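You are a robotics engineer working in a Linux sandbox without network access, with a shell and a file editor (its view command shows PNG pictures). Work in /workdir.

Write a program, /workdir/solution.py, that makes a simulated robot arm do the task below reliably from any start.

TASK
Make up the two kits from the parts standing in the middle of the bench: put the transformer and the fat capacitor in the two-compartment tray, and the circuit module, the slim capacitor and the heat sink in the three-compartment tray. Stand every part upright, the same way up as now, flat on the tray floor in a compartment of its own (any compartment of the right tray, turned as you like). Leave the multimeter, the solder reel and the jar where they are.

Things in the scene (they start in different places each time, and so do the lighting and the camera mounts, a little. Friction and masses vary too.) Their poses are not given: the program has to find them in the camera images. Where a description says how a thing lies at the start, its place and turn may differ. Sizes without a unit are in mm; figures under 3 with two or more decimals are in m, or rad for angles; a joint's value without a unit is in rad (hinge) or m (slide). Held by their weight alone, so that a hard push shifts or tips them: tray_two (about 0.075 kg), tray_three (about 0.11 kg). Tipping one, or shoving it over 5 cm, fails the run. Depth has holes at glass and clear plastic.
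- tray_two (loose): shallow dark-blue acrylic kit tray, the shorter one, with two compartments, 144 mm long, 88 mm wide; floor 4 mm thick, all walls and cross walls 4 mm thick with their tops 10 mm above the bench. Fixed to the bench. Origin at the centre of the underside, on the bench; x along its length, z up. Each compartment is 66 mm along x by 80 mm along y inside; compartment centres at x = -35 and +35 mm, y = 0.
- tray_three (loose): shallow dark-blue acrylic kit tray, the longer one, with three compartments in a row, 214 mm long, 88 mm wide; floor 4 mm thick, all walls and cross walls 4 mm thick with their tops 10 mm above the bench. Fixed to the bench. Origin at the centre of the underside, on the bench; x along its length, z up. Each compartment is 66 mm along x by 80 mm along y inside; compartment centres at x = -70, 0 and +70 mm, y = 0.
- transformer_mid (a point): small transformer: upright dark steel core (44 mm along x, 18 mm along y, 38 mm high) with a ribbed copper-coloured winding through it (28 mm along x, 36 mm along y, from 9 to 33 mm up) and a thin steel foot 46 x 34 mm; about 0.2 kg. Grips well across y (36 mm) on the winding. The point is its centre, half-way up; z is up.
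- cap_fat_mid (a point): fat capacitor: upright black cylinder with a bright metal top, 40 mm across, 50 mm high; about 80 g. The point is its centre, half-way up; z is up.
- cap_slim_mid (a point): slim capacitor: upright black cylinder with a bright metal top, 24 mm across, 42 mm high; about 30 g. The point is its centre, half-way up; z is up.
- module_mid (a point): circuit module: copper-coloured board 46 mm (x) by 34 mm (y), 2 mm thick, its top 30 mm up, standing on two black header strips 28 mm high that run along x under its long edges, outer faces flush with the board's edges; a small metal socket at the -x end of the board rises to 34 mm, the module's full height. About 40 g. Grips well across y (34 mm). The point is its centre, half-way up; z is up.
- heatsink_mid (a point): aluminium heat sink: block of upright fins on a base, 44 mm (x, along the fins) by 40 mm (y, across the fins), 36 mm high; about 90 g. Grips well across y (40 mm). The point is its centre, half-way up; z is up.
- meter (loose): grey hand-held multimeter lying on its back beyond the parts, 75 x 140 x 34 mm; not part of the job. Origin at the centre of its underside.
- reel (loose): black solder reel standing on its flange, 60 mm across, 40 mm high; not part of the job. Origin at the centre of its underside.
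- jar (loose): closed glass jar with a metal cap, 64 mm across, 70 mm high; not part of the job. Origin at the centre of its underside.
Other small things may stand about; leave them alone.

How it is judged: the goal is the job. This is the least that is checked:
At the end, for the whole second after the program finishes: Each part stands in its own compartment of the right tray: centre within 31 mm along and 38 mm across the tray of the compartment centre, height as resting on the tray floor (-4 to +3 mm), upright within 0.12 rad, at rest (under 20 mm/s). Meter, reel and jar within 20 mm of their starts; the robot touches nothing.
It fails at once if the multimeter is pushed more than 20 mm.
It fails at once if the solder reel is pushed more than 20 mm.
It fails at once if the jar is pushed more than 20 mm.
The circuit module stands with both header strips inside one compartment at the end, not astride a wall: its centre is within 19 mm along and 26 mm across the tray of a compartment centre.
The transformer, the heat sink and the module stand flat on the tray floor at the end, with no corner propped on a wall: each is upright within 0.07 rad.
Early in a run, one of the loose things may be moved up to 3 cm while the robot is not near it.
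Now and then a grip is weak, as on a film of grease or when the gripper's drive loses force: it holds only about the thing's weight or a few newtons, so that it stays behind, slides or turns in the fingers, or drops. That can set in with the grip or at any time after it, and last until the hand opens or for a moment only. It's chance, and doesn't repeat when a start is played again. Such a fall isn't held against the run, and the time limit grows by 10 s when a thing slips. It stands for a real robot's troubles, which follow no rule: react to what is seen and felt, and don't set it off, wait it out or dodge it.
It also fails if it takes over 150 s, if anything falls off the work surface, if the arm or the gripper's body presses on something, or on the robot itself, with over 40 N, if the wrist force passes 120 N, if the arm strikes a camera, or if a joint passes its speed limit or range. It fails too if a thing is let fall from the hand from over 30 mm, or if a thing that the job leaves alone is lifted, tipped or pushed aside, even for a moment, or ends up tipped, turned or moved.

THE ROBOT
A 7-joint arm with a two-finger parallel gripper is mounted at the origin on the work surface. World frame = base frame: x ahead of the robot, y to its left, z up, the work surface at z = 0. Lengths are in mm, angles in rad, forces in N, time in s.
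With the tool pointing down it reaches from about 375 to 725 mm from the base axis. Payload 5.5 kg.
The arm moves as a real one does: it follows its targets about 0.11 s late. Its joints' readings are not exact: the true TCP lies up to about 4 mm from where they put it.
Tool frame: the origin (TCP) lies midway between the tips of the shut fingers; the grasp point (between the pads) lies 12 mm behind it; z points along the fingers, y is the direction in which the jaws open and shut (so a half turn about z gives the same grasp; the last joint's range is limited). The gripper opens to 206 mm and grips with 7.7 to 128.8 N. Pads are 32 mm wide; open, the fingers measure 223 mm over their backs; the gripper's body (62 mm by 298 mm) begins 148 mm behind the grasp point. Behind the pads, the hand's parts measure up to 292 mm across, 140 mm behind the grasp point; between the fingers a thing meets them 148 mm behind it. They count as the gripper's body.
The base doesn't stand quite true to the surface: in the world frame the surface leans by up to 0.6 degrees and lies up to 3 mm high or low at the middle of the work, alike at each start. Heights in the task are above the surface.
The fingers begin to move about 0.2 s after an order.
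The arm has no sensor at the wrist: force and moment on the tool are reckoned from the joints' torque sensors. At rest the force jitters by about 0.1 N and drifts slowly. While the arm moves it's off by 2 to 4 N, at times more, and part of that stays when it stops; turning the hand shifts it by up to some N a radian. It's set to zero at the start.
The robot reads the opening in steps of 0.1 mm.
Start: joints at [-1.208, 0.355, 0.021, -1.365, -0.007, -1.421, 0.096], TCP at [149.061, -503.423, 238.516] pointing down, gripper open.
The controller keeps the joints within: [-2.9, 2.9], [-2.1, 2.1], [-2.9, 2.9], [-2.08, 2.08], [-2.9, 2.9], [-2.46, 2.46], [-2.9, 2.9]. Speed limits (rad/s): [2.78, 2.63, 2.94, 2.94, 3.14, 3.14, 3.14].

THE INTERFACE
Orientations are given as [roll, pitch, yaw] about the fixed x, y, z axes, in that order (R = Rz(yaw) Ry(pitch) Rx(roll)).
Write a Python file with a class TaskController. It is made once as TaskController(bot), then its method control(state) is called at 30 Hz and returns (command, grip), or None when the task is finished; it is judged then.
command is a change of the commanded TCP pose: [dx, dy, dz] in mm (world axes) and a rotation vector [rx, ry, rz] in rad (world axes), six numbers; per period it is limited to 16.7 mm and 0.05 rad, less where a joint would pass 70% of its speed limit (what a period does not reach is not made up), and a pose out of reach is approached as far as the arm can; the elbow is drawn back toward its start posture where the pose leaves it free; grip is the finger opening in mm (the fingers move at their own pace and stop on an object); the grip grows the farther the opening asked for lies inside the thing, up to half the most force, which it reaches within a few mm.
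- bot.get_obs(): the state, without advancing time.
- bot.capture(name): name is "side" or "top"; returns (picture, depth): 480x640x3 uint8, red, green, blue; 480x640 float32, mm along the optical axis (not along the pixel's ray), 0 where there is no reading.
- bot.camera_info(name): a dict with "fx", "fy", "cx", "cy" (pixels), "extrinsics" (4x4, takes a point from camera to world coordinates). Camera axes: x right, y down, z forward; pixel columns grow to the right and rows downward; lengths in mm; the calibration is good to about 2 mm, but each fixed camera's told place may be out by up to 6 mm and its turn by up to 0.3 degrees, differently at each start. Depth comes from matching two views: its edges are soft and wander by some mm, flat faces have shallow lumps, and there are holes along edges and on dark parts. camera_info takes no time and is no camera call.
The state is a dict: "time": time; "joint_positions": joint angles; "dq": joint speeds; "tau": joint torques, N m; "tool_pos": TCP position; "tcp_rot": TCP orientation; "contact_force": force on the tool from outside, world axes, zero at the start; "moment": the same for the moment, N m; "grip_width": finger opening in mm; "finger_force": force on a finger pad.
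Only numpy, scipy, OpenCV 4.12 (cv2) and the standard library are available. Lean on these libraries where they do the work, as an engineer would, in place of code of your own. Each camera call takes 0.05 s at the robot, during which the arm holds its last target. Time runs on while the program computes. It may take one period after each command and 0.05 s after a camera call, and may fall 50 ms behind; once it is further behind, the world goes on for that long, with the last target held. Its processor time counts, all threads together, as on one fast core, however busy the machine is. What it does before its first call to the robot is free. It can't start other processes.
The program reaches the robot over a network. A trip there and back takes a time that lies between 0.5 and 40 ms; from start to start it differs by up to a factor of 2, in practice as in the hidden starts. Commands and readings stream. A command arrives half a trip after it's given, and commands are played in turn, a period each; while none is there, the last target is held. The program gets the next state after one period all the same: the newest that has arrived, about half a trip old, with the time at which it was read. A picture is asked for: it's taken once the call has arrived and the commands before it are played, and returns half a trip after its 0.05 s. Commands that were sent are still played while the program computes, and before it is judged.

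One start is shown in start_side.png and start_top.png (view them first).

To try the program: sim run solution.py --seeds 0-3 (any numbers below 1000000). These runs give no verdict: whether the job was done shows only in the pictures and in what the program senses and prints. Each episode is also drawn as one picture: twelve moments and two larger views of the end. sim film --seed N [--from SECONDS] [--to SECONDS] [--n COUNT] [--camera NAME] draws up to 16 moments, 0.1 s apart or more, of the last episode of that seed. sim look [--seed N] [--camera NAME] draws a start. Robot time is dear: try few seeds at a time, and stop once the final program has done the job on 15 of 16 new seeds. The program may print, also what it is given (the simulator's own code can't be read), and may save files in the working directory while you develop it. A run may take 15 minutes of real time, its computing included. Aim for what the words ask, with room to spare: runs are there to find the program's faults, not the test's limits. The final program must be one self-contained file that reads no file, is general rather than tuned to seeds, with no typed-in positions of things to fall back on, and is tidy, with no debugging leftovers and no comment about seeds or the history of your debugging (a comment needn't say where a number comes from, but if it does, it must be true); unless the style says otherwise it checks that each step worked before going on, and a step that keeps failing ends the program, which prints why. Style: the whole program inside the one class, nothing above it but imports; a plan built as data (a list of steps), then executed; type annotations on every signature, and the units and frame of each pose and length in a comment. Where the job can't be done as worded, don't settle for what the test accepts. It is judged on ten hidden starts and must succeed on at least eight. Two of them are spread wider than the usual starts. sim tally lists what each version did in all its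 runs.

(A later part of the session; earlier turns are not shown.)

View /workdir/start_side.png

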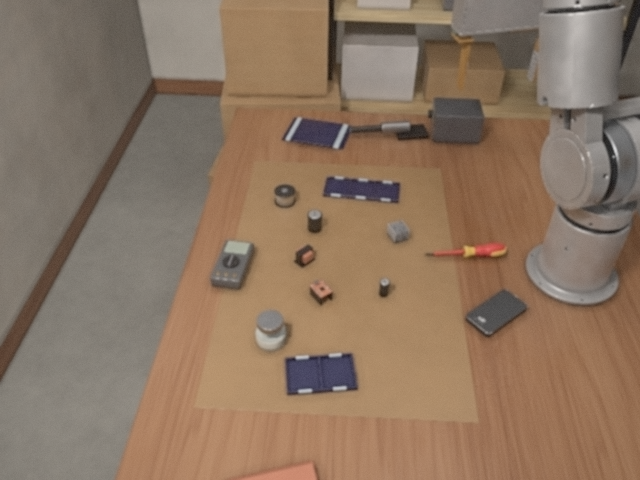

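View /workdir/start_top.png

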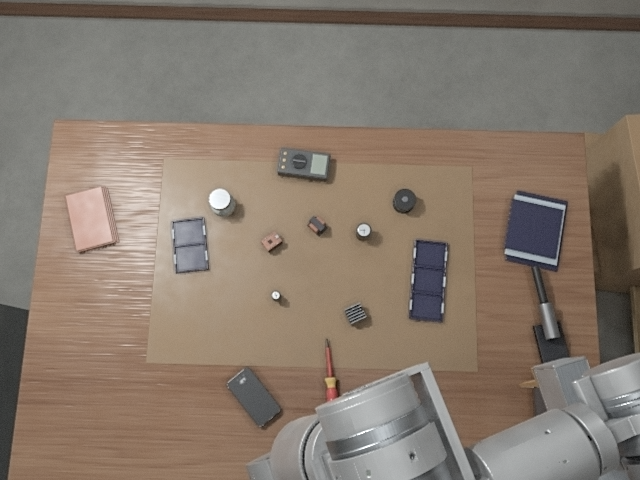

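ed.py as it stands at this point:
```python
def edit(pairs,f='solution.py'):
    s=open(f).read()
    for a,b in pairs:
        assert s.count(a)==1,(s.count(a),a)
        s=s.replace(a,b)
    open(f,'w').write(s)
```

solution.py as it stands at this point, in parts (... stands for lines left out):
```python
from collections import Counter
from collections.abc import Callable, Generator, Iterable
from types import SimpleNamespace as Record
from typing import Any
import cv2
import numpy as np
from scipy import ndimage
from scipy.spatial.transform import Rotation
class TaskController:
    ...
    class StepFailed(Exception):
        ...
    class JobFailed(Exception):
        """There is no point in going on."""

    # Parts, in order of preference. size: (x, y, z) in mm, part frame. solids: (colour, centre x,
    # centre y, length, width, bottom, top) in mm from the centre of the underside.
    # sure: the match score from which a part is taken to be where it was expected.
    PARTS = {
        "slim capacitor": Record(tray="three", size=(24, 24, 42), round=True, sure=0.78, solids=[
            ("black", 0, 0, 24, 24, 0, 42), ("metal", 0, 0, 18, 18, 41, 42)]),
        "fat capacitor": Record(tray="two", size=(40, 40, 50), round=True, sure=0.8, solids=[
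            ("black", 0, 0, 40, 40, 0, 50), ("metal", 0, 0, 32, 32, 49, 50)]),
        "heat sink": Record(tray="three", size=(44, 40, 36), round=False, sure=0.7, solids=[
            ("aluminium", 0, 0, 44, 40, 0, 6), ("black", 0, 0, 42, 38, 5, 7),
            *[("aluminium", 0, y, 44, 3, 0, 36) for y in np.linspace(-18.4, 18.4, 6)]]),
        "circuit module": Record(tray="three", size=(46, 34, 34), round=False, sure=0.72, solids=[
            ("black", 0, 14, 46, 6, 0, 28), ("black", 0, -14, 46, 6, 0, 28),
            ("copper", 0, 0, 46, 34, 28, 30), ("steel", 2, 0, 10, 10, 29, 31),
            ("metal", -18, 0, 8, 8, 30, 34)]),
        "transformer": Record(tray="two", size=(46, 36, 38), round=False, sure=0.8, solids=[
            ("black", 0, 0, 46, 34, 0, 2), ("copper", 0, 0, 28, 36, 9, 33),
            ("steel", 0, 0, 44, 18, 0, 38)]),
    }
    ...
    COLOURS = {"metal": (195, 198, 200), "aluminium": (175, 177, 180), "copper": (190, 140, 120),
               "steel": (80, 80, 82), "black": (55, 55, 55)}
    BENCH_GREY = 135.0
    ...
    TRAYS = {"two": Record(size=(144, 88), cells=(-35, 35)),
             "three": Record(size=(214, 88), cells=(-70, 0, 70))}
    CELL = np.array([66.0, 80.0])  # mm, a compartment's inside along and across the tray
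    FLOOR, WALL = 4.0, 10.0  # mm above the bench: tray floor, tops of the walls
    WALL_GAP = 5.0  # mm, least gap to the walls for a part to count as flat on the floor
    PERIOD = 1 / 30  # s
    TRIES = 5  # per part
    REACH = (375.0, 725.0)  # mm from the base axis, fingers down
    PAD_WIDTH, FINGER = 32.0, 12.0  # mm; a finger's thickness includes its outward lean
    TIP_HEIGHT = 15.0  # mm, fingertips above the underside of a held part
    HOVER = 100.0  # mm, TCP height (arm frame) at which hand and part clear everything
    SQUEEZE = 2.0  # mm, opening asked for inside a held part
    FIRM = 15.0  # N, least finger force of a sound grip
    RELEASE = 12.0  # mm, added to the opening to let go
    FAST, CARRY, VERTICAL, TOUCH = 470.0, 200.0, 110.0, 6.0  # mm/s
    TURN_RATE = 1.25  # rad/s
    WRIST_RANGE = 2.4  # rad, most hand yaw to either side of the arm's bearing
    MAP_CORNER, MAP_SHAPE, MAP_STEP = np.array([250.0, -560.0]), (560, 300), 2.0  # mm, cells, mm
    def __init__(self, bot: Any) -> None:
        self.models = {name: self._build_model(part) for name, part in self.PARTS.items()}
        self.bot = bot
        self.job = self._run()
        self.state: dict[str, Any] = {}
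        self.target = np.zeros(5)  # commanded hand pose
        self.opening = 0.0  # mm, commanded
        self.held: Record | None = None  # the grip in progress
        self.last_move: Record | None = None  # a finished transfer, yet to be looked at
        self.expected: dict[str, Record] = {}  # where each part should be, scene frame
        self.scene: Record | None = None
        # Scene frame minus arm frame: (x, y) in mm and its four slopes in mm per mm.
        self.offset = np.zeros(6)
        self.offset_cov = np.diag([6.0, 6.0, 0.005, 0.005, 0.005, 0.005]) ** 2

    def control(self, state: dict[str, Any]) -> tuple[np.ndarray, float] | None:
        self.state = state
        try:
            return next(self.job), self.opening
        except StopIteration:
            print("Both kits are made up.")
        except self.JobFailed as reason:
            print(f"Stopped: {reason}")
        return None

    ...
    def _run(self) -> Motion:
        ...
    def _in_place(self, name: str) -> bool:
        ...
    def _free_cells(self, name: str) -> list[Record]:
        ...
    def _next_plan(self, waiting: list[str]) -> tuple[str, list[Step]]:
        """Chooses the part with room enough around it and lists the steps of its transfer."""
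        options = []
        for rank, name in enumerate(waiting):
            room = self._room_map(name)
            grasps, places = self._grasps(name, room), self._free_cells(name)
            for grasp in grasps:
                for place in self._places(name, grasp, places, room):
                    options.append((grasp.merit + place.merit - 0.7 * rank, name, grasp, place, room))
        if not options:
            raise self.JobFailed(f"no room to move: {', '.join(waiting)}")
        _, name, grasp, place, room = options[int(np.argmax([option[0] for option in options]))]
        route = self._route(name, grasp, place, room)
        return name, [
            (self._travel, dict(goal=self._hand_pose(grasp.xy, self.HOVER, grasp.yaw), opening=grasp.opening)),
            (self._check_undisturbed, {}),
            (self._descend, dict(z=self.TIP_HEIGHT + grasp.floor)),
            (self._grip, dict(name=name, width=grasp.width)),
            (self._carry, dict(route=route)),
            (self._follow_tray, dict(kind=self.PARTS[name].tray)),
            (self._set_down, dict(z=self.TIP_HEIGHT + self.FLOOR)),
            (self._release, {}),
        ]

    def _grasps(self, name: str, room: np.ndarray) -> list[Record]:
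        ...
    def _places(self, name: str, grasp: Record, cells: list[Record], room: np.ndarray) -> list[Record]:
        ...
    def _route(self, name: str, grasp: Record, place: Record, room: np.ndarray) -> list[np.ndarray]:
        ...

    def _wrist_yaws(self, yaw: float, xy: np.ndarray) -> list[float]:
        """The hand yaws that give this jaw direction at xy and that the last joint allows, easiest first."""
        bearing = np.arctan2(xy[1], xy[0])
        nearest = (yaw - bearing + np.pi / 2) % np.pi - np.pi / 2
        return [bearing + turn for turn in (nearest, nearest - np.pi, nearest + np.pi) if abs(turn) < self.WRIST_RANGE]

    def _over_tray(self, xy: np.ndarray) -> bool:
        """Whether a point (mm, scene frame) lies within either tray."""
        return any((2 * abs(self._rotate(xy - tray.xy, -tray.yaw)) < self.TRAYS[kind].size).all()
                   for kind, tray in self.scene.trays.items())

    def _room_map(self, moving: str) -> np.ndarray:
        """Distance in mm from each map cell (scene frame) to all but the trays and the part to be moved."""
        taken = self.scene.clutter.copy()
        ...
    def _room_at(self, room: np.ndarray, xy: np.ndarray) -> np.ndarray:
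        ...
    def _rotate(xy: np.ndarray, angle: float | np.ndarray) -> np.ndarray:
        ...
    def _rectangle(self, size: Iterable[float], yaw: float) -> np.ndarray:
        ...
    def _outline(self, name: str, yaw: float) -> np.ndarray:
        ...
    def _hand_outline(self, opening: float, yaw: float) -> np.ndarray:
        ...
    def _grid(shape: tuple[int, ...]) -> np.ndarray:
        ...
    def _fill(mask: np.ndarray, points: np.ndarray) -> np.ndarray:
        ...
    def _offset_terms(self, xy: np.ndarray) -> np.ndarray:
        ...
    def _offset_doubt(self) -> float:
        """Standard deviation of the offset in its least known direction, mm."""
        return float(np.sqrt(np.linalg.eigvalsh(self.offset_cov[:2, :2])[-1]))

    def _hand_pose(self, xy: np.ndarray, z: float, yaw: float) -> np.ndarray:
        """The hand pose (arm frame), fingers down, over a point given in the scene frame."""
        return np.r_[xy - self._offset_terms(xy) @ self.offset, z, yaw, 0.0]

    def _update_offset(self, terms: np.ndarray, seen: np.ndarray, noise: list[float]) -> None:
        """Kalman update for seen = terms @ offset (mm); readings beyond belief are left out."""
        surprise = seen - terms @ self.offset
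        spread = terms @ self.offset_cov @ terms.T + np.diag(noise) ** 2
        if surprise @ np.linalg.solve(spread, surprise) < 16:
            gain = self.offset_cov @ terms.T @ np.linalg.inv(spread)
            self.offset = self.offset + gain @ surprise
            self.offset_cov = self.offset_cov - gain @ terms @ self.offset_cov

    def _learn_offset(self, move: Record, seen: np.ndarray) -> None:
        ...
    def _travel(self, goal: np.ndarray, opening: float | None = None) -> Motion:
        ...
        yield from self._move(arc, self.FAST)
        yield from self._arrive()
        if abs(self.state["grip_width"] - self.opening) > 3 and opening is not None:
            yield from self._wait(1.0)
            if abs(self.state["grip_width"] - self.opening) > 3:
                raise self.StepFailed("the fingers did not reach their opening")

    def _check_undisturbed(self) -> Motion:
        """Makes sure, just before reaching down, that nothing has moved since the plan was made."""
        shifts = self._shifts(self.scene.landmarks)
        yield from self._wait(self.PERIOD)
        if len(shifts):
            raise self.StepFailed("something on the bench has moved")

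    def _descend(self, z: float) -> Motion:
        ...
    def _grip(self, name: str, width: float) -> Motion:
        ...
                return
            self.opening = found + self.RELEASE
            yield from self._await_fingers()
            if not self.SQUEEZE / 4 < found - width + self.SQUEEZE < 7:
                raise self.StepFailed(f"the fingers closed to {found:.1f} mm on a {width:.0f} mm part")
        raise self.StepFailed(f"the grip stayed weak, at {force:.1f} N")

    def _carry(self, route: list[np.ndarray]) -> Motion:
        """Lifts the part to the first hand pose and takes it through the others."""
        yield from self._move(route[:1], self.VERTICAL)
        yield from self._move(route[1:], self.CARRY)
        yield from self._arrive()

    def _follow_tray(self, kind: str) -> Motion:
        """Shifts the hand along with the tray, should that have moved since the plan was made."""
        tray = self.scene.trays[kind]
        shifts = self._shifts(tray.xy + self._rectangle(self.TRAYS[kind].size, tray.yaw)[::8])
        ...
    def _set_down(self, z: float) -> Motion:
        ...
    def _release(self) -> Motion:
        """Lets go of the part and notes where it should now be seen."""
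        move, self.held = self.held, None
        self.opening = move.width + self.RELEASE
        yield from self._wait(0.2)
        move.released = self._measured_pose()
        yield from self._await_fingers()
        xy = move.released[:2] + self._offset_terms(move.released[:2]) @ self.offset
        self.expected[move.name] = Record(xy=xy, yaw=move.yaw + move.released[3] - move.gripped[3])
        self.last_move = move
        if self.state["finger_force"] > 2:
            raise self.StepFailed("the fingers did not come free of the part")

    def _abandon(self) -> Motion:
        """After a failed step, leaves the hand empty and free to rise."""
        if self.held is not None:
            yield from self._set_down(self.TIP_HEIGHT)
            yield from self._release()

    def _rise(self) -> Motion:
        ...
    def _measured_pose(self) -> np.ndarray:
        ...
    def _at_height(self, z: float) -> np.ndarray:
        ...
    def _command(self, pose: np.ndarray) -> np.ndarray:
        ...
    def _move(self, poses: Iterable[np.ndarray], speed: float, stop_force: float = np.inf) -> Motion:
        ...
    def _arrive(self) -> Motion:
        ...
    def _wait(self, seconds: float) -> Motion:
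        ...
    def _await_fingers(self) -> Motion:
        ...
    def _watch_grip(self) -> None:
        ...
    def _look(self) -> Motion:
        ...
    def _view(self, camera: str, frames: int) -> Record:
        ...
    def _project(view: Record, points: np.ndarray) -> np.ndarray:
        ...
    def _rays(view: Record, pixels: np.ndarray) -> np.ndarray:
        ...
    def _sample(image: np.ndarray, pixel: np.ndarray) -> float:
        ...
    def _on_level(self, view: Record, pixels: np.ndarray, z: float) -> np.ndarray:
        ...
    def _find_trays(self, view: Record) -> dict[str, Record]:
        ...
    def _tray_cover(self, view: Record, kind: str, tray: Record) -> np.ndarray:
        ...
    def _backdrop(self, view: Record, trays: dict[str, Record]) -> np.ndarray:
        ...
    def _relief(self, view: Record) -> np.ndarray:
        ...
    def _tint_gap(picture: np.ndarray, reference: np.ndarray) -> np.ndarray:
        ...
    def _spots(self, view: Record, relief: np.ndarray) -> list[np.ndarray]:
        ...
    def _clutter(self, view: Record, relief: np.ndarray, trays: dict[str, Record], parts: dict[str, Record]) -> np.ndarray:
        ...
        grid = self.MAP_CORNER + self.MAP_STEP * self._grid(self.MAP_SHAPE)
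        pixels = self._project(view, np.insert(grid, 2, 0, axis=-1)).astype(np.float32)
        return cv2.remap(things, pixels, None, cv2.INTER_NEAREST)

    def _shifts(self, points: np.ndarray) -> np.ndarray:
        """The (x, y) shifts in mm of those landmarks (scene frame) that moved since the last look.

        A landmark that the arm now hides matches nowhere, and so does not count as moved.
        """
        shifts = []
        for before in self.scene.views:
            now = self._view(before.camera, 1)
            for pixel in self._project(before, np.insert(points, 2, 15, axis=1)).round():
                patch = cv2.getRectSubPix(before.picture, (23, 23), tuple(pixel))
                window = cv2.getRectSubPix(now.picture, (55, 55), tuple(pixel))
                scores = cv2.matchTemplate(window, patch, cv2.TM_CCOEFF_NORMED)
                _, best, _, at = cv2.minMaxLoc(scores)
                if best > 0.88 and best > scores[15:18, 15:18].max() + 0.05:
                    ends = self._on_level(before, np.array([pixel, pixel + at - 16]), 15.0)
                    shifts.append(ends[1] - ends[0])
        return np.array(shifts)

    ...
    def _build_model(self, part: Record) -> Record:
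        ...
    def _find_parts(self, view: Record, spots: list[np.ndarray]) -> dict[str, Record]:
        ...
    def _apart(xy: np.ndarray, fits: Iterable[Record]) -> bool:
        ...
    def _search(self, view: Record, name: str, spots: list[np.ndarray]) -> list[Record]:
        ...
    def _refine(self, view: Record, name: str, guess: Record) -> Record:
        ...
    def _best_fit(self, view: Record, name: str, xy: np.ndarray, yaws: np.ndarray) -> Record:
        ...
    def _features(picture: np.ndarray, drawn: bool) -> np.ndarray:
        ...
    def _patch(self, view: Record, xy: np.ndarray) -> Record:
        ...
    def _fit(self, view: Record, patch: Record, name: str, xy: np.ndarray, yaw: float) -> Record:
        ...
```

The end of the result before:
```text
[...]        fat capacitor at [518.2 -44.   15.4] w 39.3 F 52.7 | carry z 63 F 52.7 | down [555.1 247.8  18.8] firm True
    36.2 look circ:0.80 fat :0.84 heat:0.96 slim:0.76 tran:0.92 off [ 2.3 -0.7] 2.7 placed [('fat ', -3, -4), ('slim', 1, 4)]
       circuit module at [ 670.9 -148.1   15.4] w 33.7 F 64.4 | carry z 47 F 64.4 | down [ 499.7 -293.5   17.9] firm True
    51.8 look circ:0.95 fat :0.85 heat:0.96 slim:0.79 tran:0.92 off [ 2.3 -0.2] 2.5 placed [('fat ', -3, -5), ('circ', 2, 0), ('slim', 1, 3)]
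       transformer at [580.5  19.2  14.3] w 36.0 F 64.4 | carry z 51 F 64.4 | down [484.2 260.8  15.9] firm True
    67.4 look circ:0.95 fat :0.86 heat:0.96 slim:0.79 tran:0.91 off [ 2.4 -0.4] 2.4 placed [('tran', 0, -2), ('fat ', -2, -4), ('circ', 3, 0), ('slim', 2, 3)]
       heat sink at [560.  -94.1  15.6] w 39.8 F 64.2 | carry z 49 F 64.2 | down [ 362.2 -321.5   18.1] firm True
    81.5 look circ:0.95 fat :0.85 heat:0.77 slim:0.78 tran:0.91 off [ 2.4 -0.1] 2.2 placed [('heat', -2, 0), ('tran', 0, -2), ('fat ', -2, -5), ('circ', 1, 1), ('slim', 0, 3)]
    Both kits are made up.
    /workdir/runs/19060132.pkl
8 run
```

```bash
cd /workdir; cat > rp.py <<'E'
import numpy as np,cv2,pickle,glob,sys,itertools
from types import SimpleNamespace as R
from solution import TaskController as T
cv2.setNumThreads(1)
def load(f):
    d=pickle.load(open(f,'rb'));caps=[c for g in sorted(glob.glob(f+'.c*')) for c in pickle.load(open(g,'rb'))]
    d['groups']=[(k,list(g)) for k,g in itertools.groupby(caps,key=lambda c:(c[0],c[1]))]
    return d
class B:
    def __init__(s,d): s.d=d;s.g=None;s.k=0
    def capture(s,c):
        s.k+=1;m=[x for x in s.g if x[2]==c];x=m[s.k%len(m)]
        return x[3],(x[4].astype(np.float32) if x[4] is not None else np.ones((480,640),np.float32))
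    def camera_info(s,c): return s.d['info'][c]
def replay(f,cls=T):
    d=load(f);b=B(d);c=cls(b);c.state=d['log'][0][4]
    for (t,k),g in d['groups']:
        b.g=g
        if k=='_look':
            ev=[e for tt,e in d['ev'] if tt==t]
            if not ev: continue
            c.expected={n:R(**v) for n,v in ev[0].items()}
            list(c._look())
        yield t,k,c
E
cat > t3.py <<'E'
from rp import *
ims=[]
for f in sorted(glob.glob('runs/*.pkl')):
    for t,k,c in replay(f):
        if k!='_check_undisturbed': continue
        for before in c.scene.views:
            now=c._view(before.camera,1)
            for p,pixel in zip(c.scene.landmarks,c._project(before,np.insert(c.scene.landmarks,2,15,axis=1)).round()):
                patch = cv2.getRectSubPix(before.picture, (23, 23), tuple(pixel));window = cv2.getRectSubPix(now.picture, (55, 55), tuple(pixel))
                s=cv2.matchTemplate(window, patch, cv2.TM_CCOEFF_NORMED);_,best,_,at=cv2.minMaxLoc(s)
                if best>.88 and best>s[15:18,15:18].max()+.05:
                    print(len(ims),f[5:13],round(t),before.camera,p.round(),round(best,2),s[15:18,15:18].max().round(2),np.array(at)-16)
                    ims.append(np.hstack([cv2.getRectSubPix(before.picture,(55,55),tuple(pixel)),window]))
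ims=(ims+[ims[0]*0]*48)[:48]
cv2.imwrite('v_a.png',cv2.resize(np.vstack([np.hstack(ims[6*i:6*i+6]) for i in range(8)])[:,:,::-1],None,fx=2.5,fy=2.5))
E
export OMP_NUM_THREADS=1 OPENBLAS_NUM_THREADS=1; python3 t3.py
```

View /workdir/v_a.png

```text
0 18955997 39 side [749.  67.] 0.9 0.75 [-7 10]
1 18955997 47 side [749.  67.] 0.89 0.75 [-7 10]
2 18955997 55 side [749.  67.] 0.9 0.75 [-7 10]
3 18955997 63 side [749.  67.] 0.9 0.75 [-7 10]
4 18955997 70 side [749.  67.] 0.9 0.76 [-7 10]
5 18968727 5 top [369. 216.] 0.94 0.18 [ 5 -8]
6 18968727 5 top [373. 221.] 0.94 0.2 [ 5 -8]
7 18968727 5 side [369. 216.] 0.98 -0.0 [-9 -5]
8 18968727 5 side [373. 221.] 0.98 0.0 [-9 -5]
9 19038800 5 top [ 681. -137.] 0.93 0.41 [-2 -8]
10 19038800 5 top [ 673. -129.] 0.93 0.23 [-2 -8]
11 19038800 5 side [ 673. -129.] 0.93 0.54 [-9  2]
12 19038800 42 top [728. -28.] 0.98 0.47 [15 -3]
13 19038800 49 top [728. -28.] 0.98 0.5 [15 -3]
14 19038800 56 top [728. -28.] 0.98 0.49 [15 -3]
15 19038800 63 top [728. -28.] 0.98 0.49 [15 -3]
16 19038800 70 top [728. -28.] 0.98 0.48 [15 -3]
17 19078726 6 top [583. 280.] 0.98 0.6 [-2 -6]
18 19078726 6 top [572. 355.] 0.95 0.56 [-2 -6]
19 19078726 6 top [457. 260.] 0.96 0.56 [-2 -6]
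20 19078726 6 top [446. 335.] 0.96 0.53 [-2 -6]
21 19078726 6 side [583. 280.] 0.97 0.68 [-8  2]
22 19078726 6 side [572. 355.] 0.94 0.33 [-9  2]
23 19078726 6 side [457. 260.] 0.98 0.61 [-8  1]
24 19078726 6 side [446. 335.] 0.93 0.39 [-8  2]
25 19081710 5 side [675.  88.] 0.98 0.46 [5 7]
26 19081710 5 side [675.  86.] 0.98 0.46 [5 7]
27 19081710 80 side [ 426. -610.] 0.94 0.83 [5 0]
[ WARN:0@39.860] global loadsave.cpp:1063 imwrite_ Unsupported depth image for selected encoder is fallbacked to CV_8U.
```

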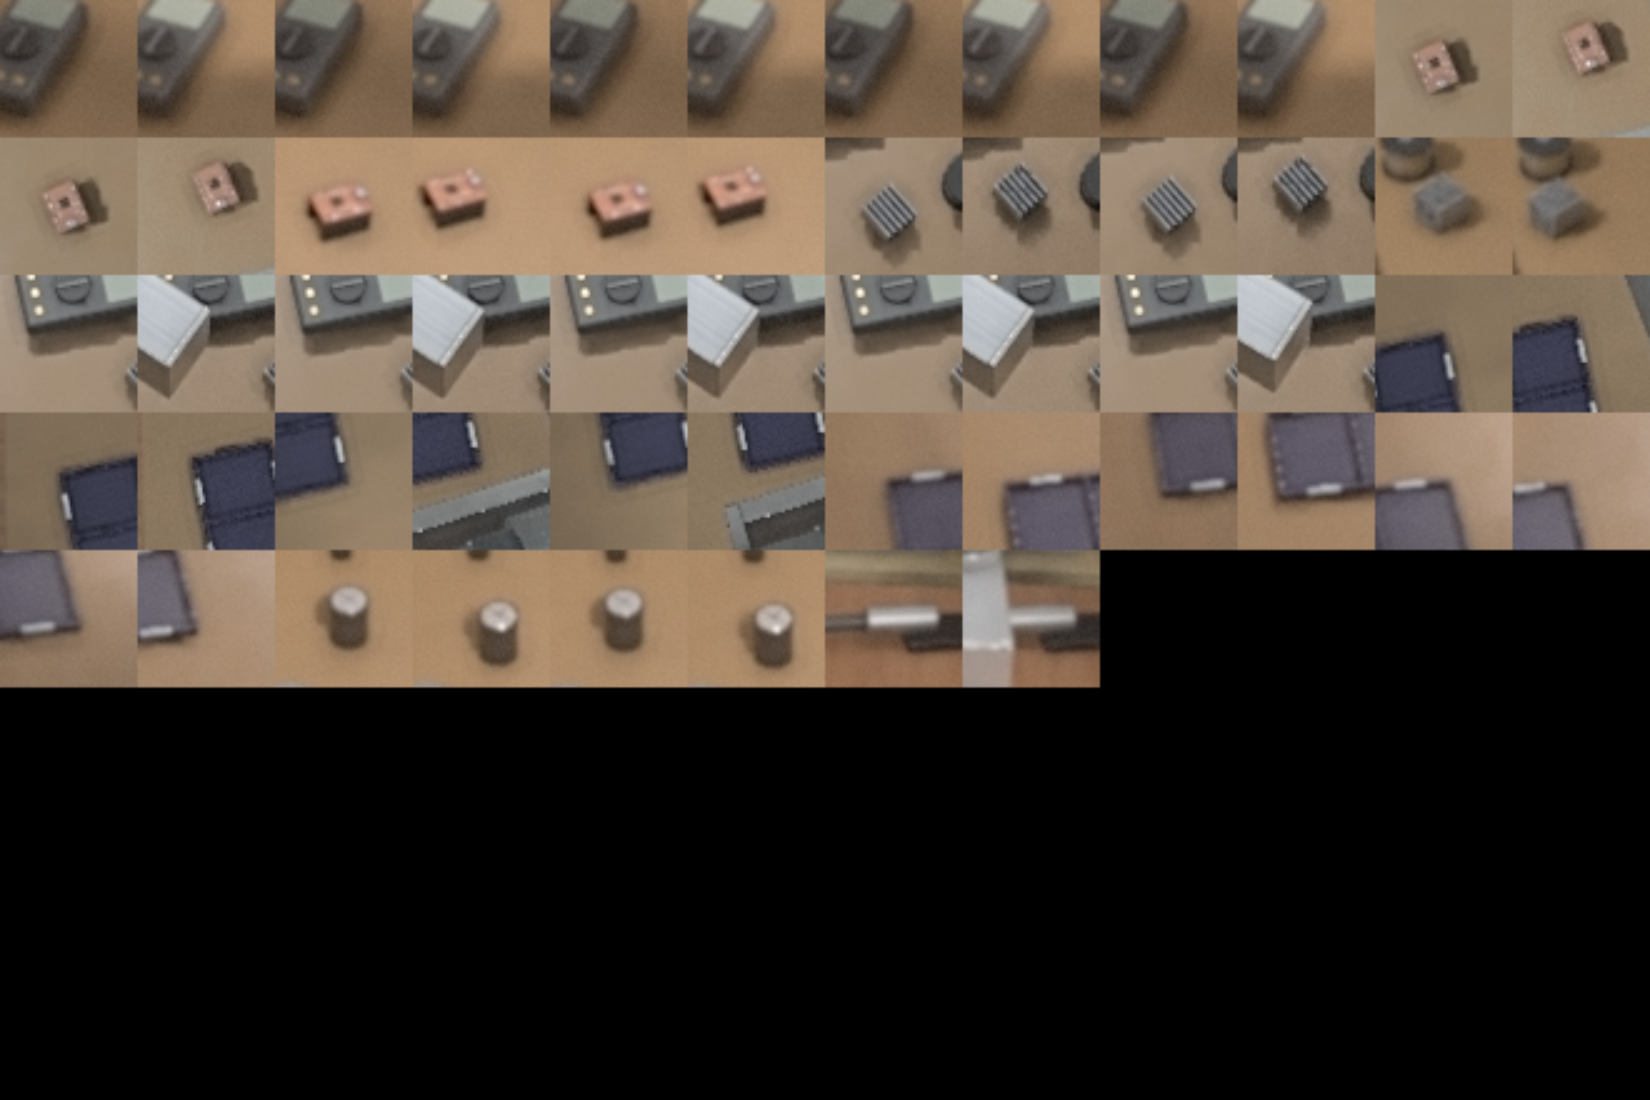

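```bash
cd /workdir; python3 - <<'E'
from ed import edit
edit([
('''                window = cv2.getRectSubPix(now.picture, (55, 55), tuple(pixel))
                scores = cv2.matchTemplate(window, patch, cv2.TM_CCOEFF_NORMED)
                _, best, _, at = cv2.minMaxLoc(scores)
                if best > 0.88 and best > scores[15:18, 15:18].max() + 0.05:
''','''                old, new = (cv2.matchTemplate(cv2.getRectSubPix(view.picture, (55, 55), tuple(pixel)), patch,
                                              cv2.TM_CCOEFF_NORMED) for view in (before, now))
                _, best, _, at = cv2.minMaxLoc(new)
                if best > max(0.88, new[15:18, 15:18].max() + 0.05, old[at[::-1]] + 0.15):
'''),
('''        A landmark that the arm now hides matches nowhere, and so does not count as moved.
''','''        Moved means a good match at a new place where there was none before, so neither a
        landmark that the arm now hides nor a plain edge counts.
'''),
('''        shifts = self._shifts(self.scene.landmarks)
        yield from self._wait(self.PERIOD)
        if len(shifts):
            raise''','''        moved = len(self._shifts(self.scene.landmarks)) > 0
        yield from self._wait(self.PERIOD)
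        self.alarmed = moved and not self.alarmed  # an alarm that outlasts a fresh look is false
        if self.alarmed:
            raise'''),
('''        self.scene: Record | None = None
''','''        self.scene: Record | None = None
        self.alarmed = False  # whether the last plan was dropped because something had moved
'''),
('except self.JobFailed as reason:','except (self.JobFailed, self.StepFailed) as reason:'),
('''        if self.held is not None:
            yield from self._set_down(self.TIP_HEIGHT)
            yield from self._release()
''','''        if self.held is not None:
            with suppress(self.StepFailed):  # the part may yet slip out on the way down
                yield from self._set_down(self.TIP_HEIGHT + self.FLOOR * self._over_tray(self._scene_xy()))
                yield from self._release()
'''),
('from types import','from contextlib import suppress\nfrom types import'),
('''        xy = move.released[:2] + self._offset_terms(move.released[:2]) @ self.offset
        self.expected[move.name] = Record(xy=xy, yaw''','''        self.expected[move.name] = Record(xy=self._scene_xy(), yaw'''),
('''    def _update_offset(''','''    def _scene_xy(self) -> np.ndarray:
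        """Where the TCP is sent, (x, y) in mm in the scene frame."""
        return self.target[:2] + self._offset_terms(self.target[:2]) @ self.offset

    def _update_offset('''),
('''    def _over_tray(self, xy: np.ndarray) -> bool:
        """Whether a point (mm, scene frame) lies within either tray."""
        return any((2 * abs(self._rotate(xy - tray.xy, -tray.yaw)) < self.TRAYS[kind].size).all()''',
'''    def _over_tray(self, xy: np.ndarray, margin: float = 0.0) -> bool:
        """Whether a point (mm, scene frame) lies within either tray, or within a margin (mm) of it."""
        return any((2 * (abs(self._rotate(xy - tray.xy, -tray.yaw)) - margin) < self.TRAYS[kind].size).all()'''),
('dict(route=route))','dict(route=route, room=room))'),
('''    def _carry(self, route: list[np.ndarray]) -> Motion:
        """Lifts the part to the first hand pose and takes it through the others."""
        yield from self._move(route[:1], self.VERTICAL)
        yield from self._move(route[1:], self.CARRY)
''','''    def _carry(self, route: list[np.ndarray], room: np.ndarray) -> Motion:
        """Lifts the part to the first hand pose and takes it through the others.

        If the grip weakens, the carry is given up at the first place where the part can be put down.
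        """
        for command in chain(self._move(route[:1], self.VERTICAL), self._move(route[1:], self.CARRY)):
            yield command
            if self.state["finger_force"] < self.FIRM:
                xy = self._scene_xy()
                at_start = np.linalg.norm(self.target[:2] - route[0][:2]) < 2
                if at_start or (self._room_at(room, xy[None])[0] > 48 and not self._over_tray(xy, 38)):
                    raise self.StepFailed(f"the grip weakened to {self.state['finger_force']:.1f} N")
'''),
('from types import','from itertools import chain\nfrom types import'),
('size=(24, 24, 42), round=True, sure=0.78','size=(24, 24, 42), round=True, sure=0.72'),
])
E
cat > heavy.py <<'E'
_B2=TaskController
class TaskController(_B2):
    def _next_plan(s,w):
        first=['transformer','fat capacitor','heat sink'][int(abs(s.scene.parts['transformer'].xy[0]*7))%3]
        if first not in w: raise s.JobFailed('first part done')
        return super()._next_plan([first])
E
mkdir -p old; mv runs/* old/; cat solution.py devtail.py heavy.py > dev.py; sim run dev.py --seeds 20-27 | grep -v drawn
```

```text
seed 20: ran (9.11 s, 6.83 s of it while the program computed)
  peaks (forces smoothed over 0.04 s; joint_speed as a share of its limit): {'wrist_N': 0.05, 'joint_speed': 0.0}
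  printed:
    Stopped: cannot find: two-compartment tray
    /workdir/runs/19233131.pkl
seed 21: ran (38.03 s, 3.93 s of it while the program computed)
  peaks (forces smoothed over 0.04 s; joint_speed as a share of its limit): {'wrist_N': 11.13, 'joint_speed': 0.29}
  printed:
    2.0 look circ:0.81 fat :0.88 heat:0.94 slim:0.87 tran:0.91 off [4.4 1.5] 4.8 placed []
       fat capacitor at [672.5 105.9  15.4] w 39.3 F 52.7 | carry z 63 F 52.7 | down [575.5 296.4  17.9] firm True
    18.9 look circ:0.80 fat :0.87 heat:0.94 slim:0.88 tran:0.91 off [8.5 8. ] 3.3 placed [('fat ', -6, -6)]
       transformer at [449.1 102.8  15.3] w 35.7 F 64.2 | carry z 51 F 64.2 | down [501.9 306.2  19.2] firm True
    Stopped: cannot find: two-compartment tray, transformer
    /workdir/runs/19259780.pkl
seed 22: ran (19.33 s, 1.88 s of it while the program computed)
  peaks (forces smoothed over 0.04 s; joint_speed as a share of its limit): {'wrist_N': 71.89, 'joint_speed': 0.32}
  printed:
    1.8 look circ:0.74 fat :0.95 heat:0.94 slim:0.92 tran:0.91 off [ 1.  -0.2] 4.8 placed []
       heat sink at [ 660.4 -110.3   15.6] w 39.8 F 64.4 | carry z 49 F 64.4 | down [449.3 264.   16.7] firm True
    18.0 look circ:0.74 fat :0.95 heat:0.85 slim:0.92 tran:0.91 off [3.6 1. ] 3.5 placed [('heat', 3, 3)]
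    Stopped: first part done
    /workdir/runs/19236169.pkl
seed 23: ran (23.44 s, 4.19 s of it while the program computed)
  peaks (forces smoothed over 0.04 s; joint_speed as a share of its limit): {'wrist_N': 10.09, 'joint_speed': 0.27}
  printed:
    3.8 look circ:0.71 fat :0.92 heat:0.92 slim:0.92 tran:0.91 off [ 0.5 -0.4] 4.8 placed []
       fat capacitor at [676.1  82.7  15.3] w 39.3 F 52.7 | carry z 63 F 52.7 | down [491.6 395.   16.8] firm True
    22.1 look circ:0.71 fat :0.87 heat:0.92 slim:0.91 tran:0.90 off [ 3.9 -1.9] 3.5 placed [('fat ', -6, 4)]
    Stopped: first part done
    /workdir/runs/19241769.pkl
seed 24: ran (27.33 s, 3.16 s of it while the program computed)
  peaks (forces smoothed over 0.04 s; joint_speed as a share of its limit): {'wrist_N': 20.86, 'joint_speed': 0.37}
  printed:
    2.7 look circ:0.76 fat :0.93 heat:0.94 slim:0.84 tran:0.89 off [-3.2  6.6] 4.8 placed []
    6.3 s, heat sink: something on the bench has moved
    10.7 look circ:0.76 fat :0.93 heat:0.94 slim:0.83 tran:0.85 off [-3.2  6.6] 4.8 placed []
       transformer at [697.4 -75.5  14.4] w 35.7 F 64.4 | carry z 51 F 64.4 | down [ 443.5 -391.7   15.2] firm True
    26.0 look circ:0.76 fat :0.93 heat:0.94 slim:0.83 tran:0.90 off [-2.6  6.6] 4.8 placed [('tran', 1, -2)]
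    Stopped: first part done
    /workdir/runs/19262118.pkl
seed 25: ran (39.22 s, 4.6 s of it while the program computed)
  peaks (forces smoothed over 0.04 s; joint_speed as a share of its limit): {'wrist_N': 10.87, 'joint_speed': 0.27}
  printed:
    2.7 look circ:0.75 fat :0.92 heat:0.93 slim:0.86 tran:0.88 off [-1.  -0.8] 4.8 placed []
       transformer at [625.2 189.4  15.3] w 35.7 F 64.4 | carry z 51 F 64.4 | down [569.9 364.7  18.3] firm True
    18.7 look circ:0.75 fat :0.92 heat:0.93 slim:0.87 tran:0.87 off [-4.1 -0.6] 4.6 placed [('tran', 3, -3)]
       fat capacitor at [514.8 -81.6  15.6] w 39.3 F 52.7 | carry z 63 F 52.7 | down [503.3 369.7  18.3] firm True
    Stopped: cannot find: two-compartment tray, transformer
    /workdir/runs/19283568.pkl
seed 26: ran (56.93 s, 3.76 s of it while the program computed)
  peaks (forces smoothed over 0.04 s; joint_speed as a share of its limit): {'wrist_N': 12.78, 'joint_speed': 0.33}
  printed:
    2.5 look circ:0.81 fat :0.87 heat:0.97 slim:0.83 tran:0.92 off [-4.1 -0.1] 4.8 placed []
    5.9 s, transformer: something on the bench has moved
    10.2 look circ:0.81 fat :0.88 heat:0.96 slim:0.85 tran:0.92 off [-4.1 -0.1] 4.8 placed []
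       transformer at [678.    2.2  15.3] w 35.7 F 64.4 | carry z 51 F 64.4 | down [435.8 356.5  16.2] firm True
    28.1 look circ:0.81 fat :0.89 heat:0.96 slim:0.85 tran:0.92 off [-3.9  0.5] 4.8 placed [('tran', 2, 3)]
          t 33.83 _carry force 64.3->27.2 w 39.9 z 21
    33.9 s, heat sink: the grip weakened to 11.5 N
          t 33.87 _set_down force 27.2->11.5 w 39.9 z 24
    38.2 look circ:0.81 fat :0.87 heat:0.96 slim:0.86 tran:0.92 off [-3.9  0.5] 4.8 placed [('tran', 2, 3)]
       heat sink at [446.8 149.8  15.4] w 39.8 F 37.1 | carry z 49 F 27.6 | down [ 582.5 -269.    12.6] firm False
    55.6 look circ:0.81 fat :0.87 heat:0.82 slim:0.84 tran:0.92 off [-4.6  0.3] 3.1 placed [('heat', 0, 1), ('tran', 2, 3)]
    Stopped: first part done
    /workdir/runs/19329681.pkl
seed 27: ran (35.43 s, 3.41 s of it while the program computed)
  peaks (forces smoothed over 0.04 s; joint_speed as a share of its limit): {'wrist_N': 15.45, 'joint_speed': 0.23}
  printed:
    2.9 look circ:0.78 fat :0.91 heat:0.92 slim:0.93 tran:0.92 off [ 4.1 -2.5] 4.8 placed []
       heat sink at [560.5  10.4  15.4] w 39.8 F 64.0 | carry z 49 F 64.0 | down [603.9 269.2  19. ] firm True
    18.8 look circ:0.78 fat :0.92 heat:0.82 slim:0.93 tran:0.93 off [ 7.9 -2.8] 4.8 placed [('heat', -7, -1)]
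       heat sink at [605.8 269.2  19.4] w 39.9 F 63.9 | carry z 49 F 63.9 | down [599.8 269.7  19.2] firm True
    34.1 look circ:0.78 fat :0.91 heat:0.79 slim:0.93 tran:0.93 off [ 8.  -2.8] 4.8 placed [('heat', -1, 0)]
    Stopped: first part done
    /workdir/runs/19304873.pkl
8 run
```

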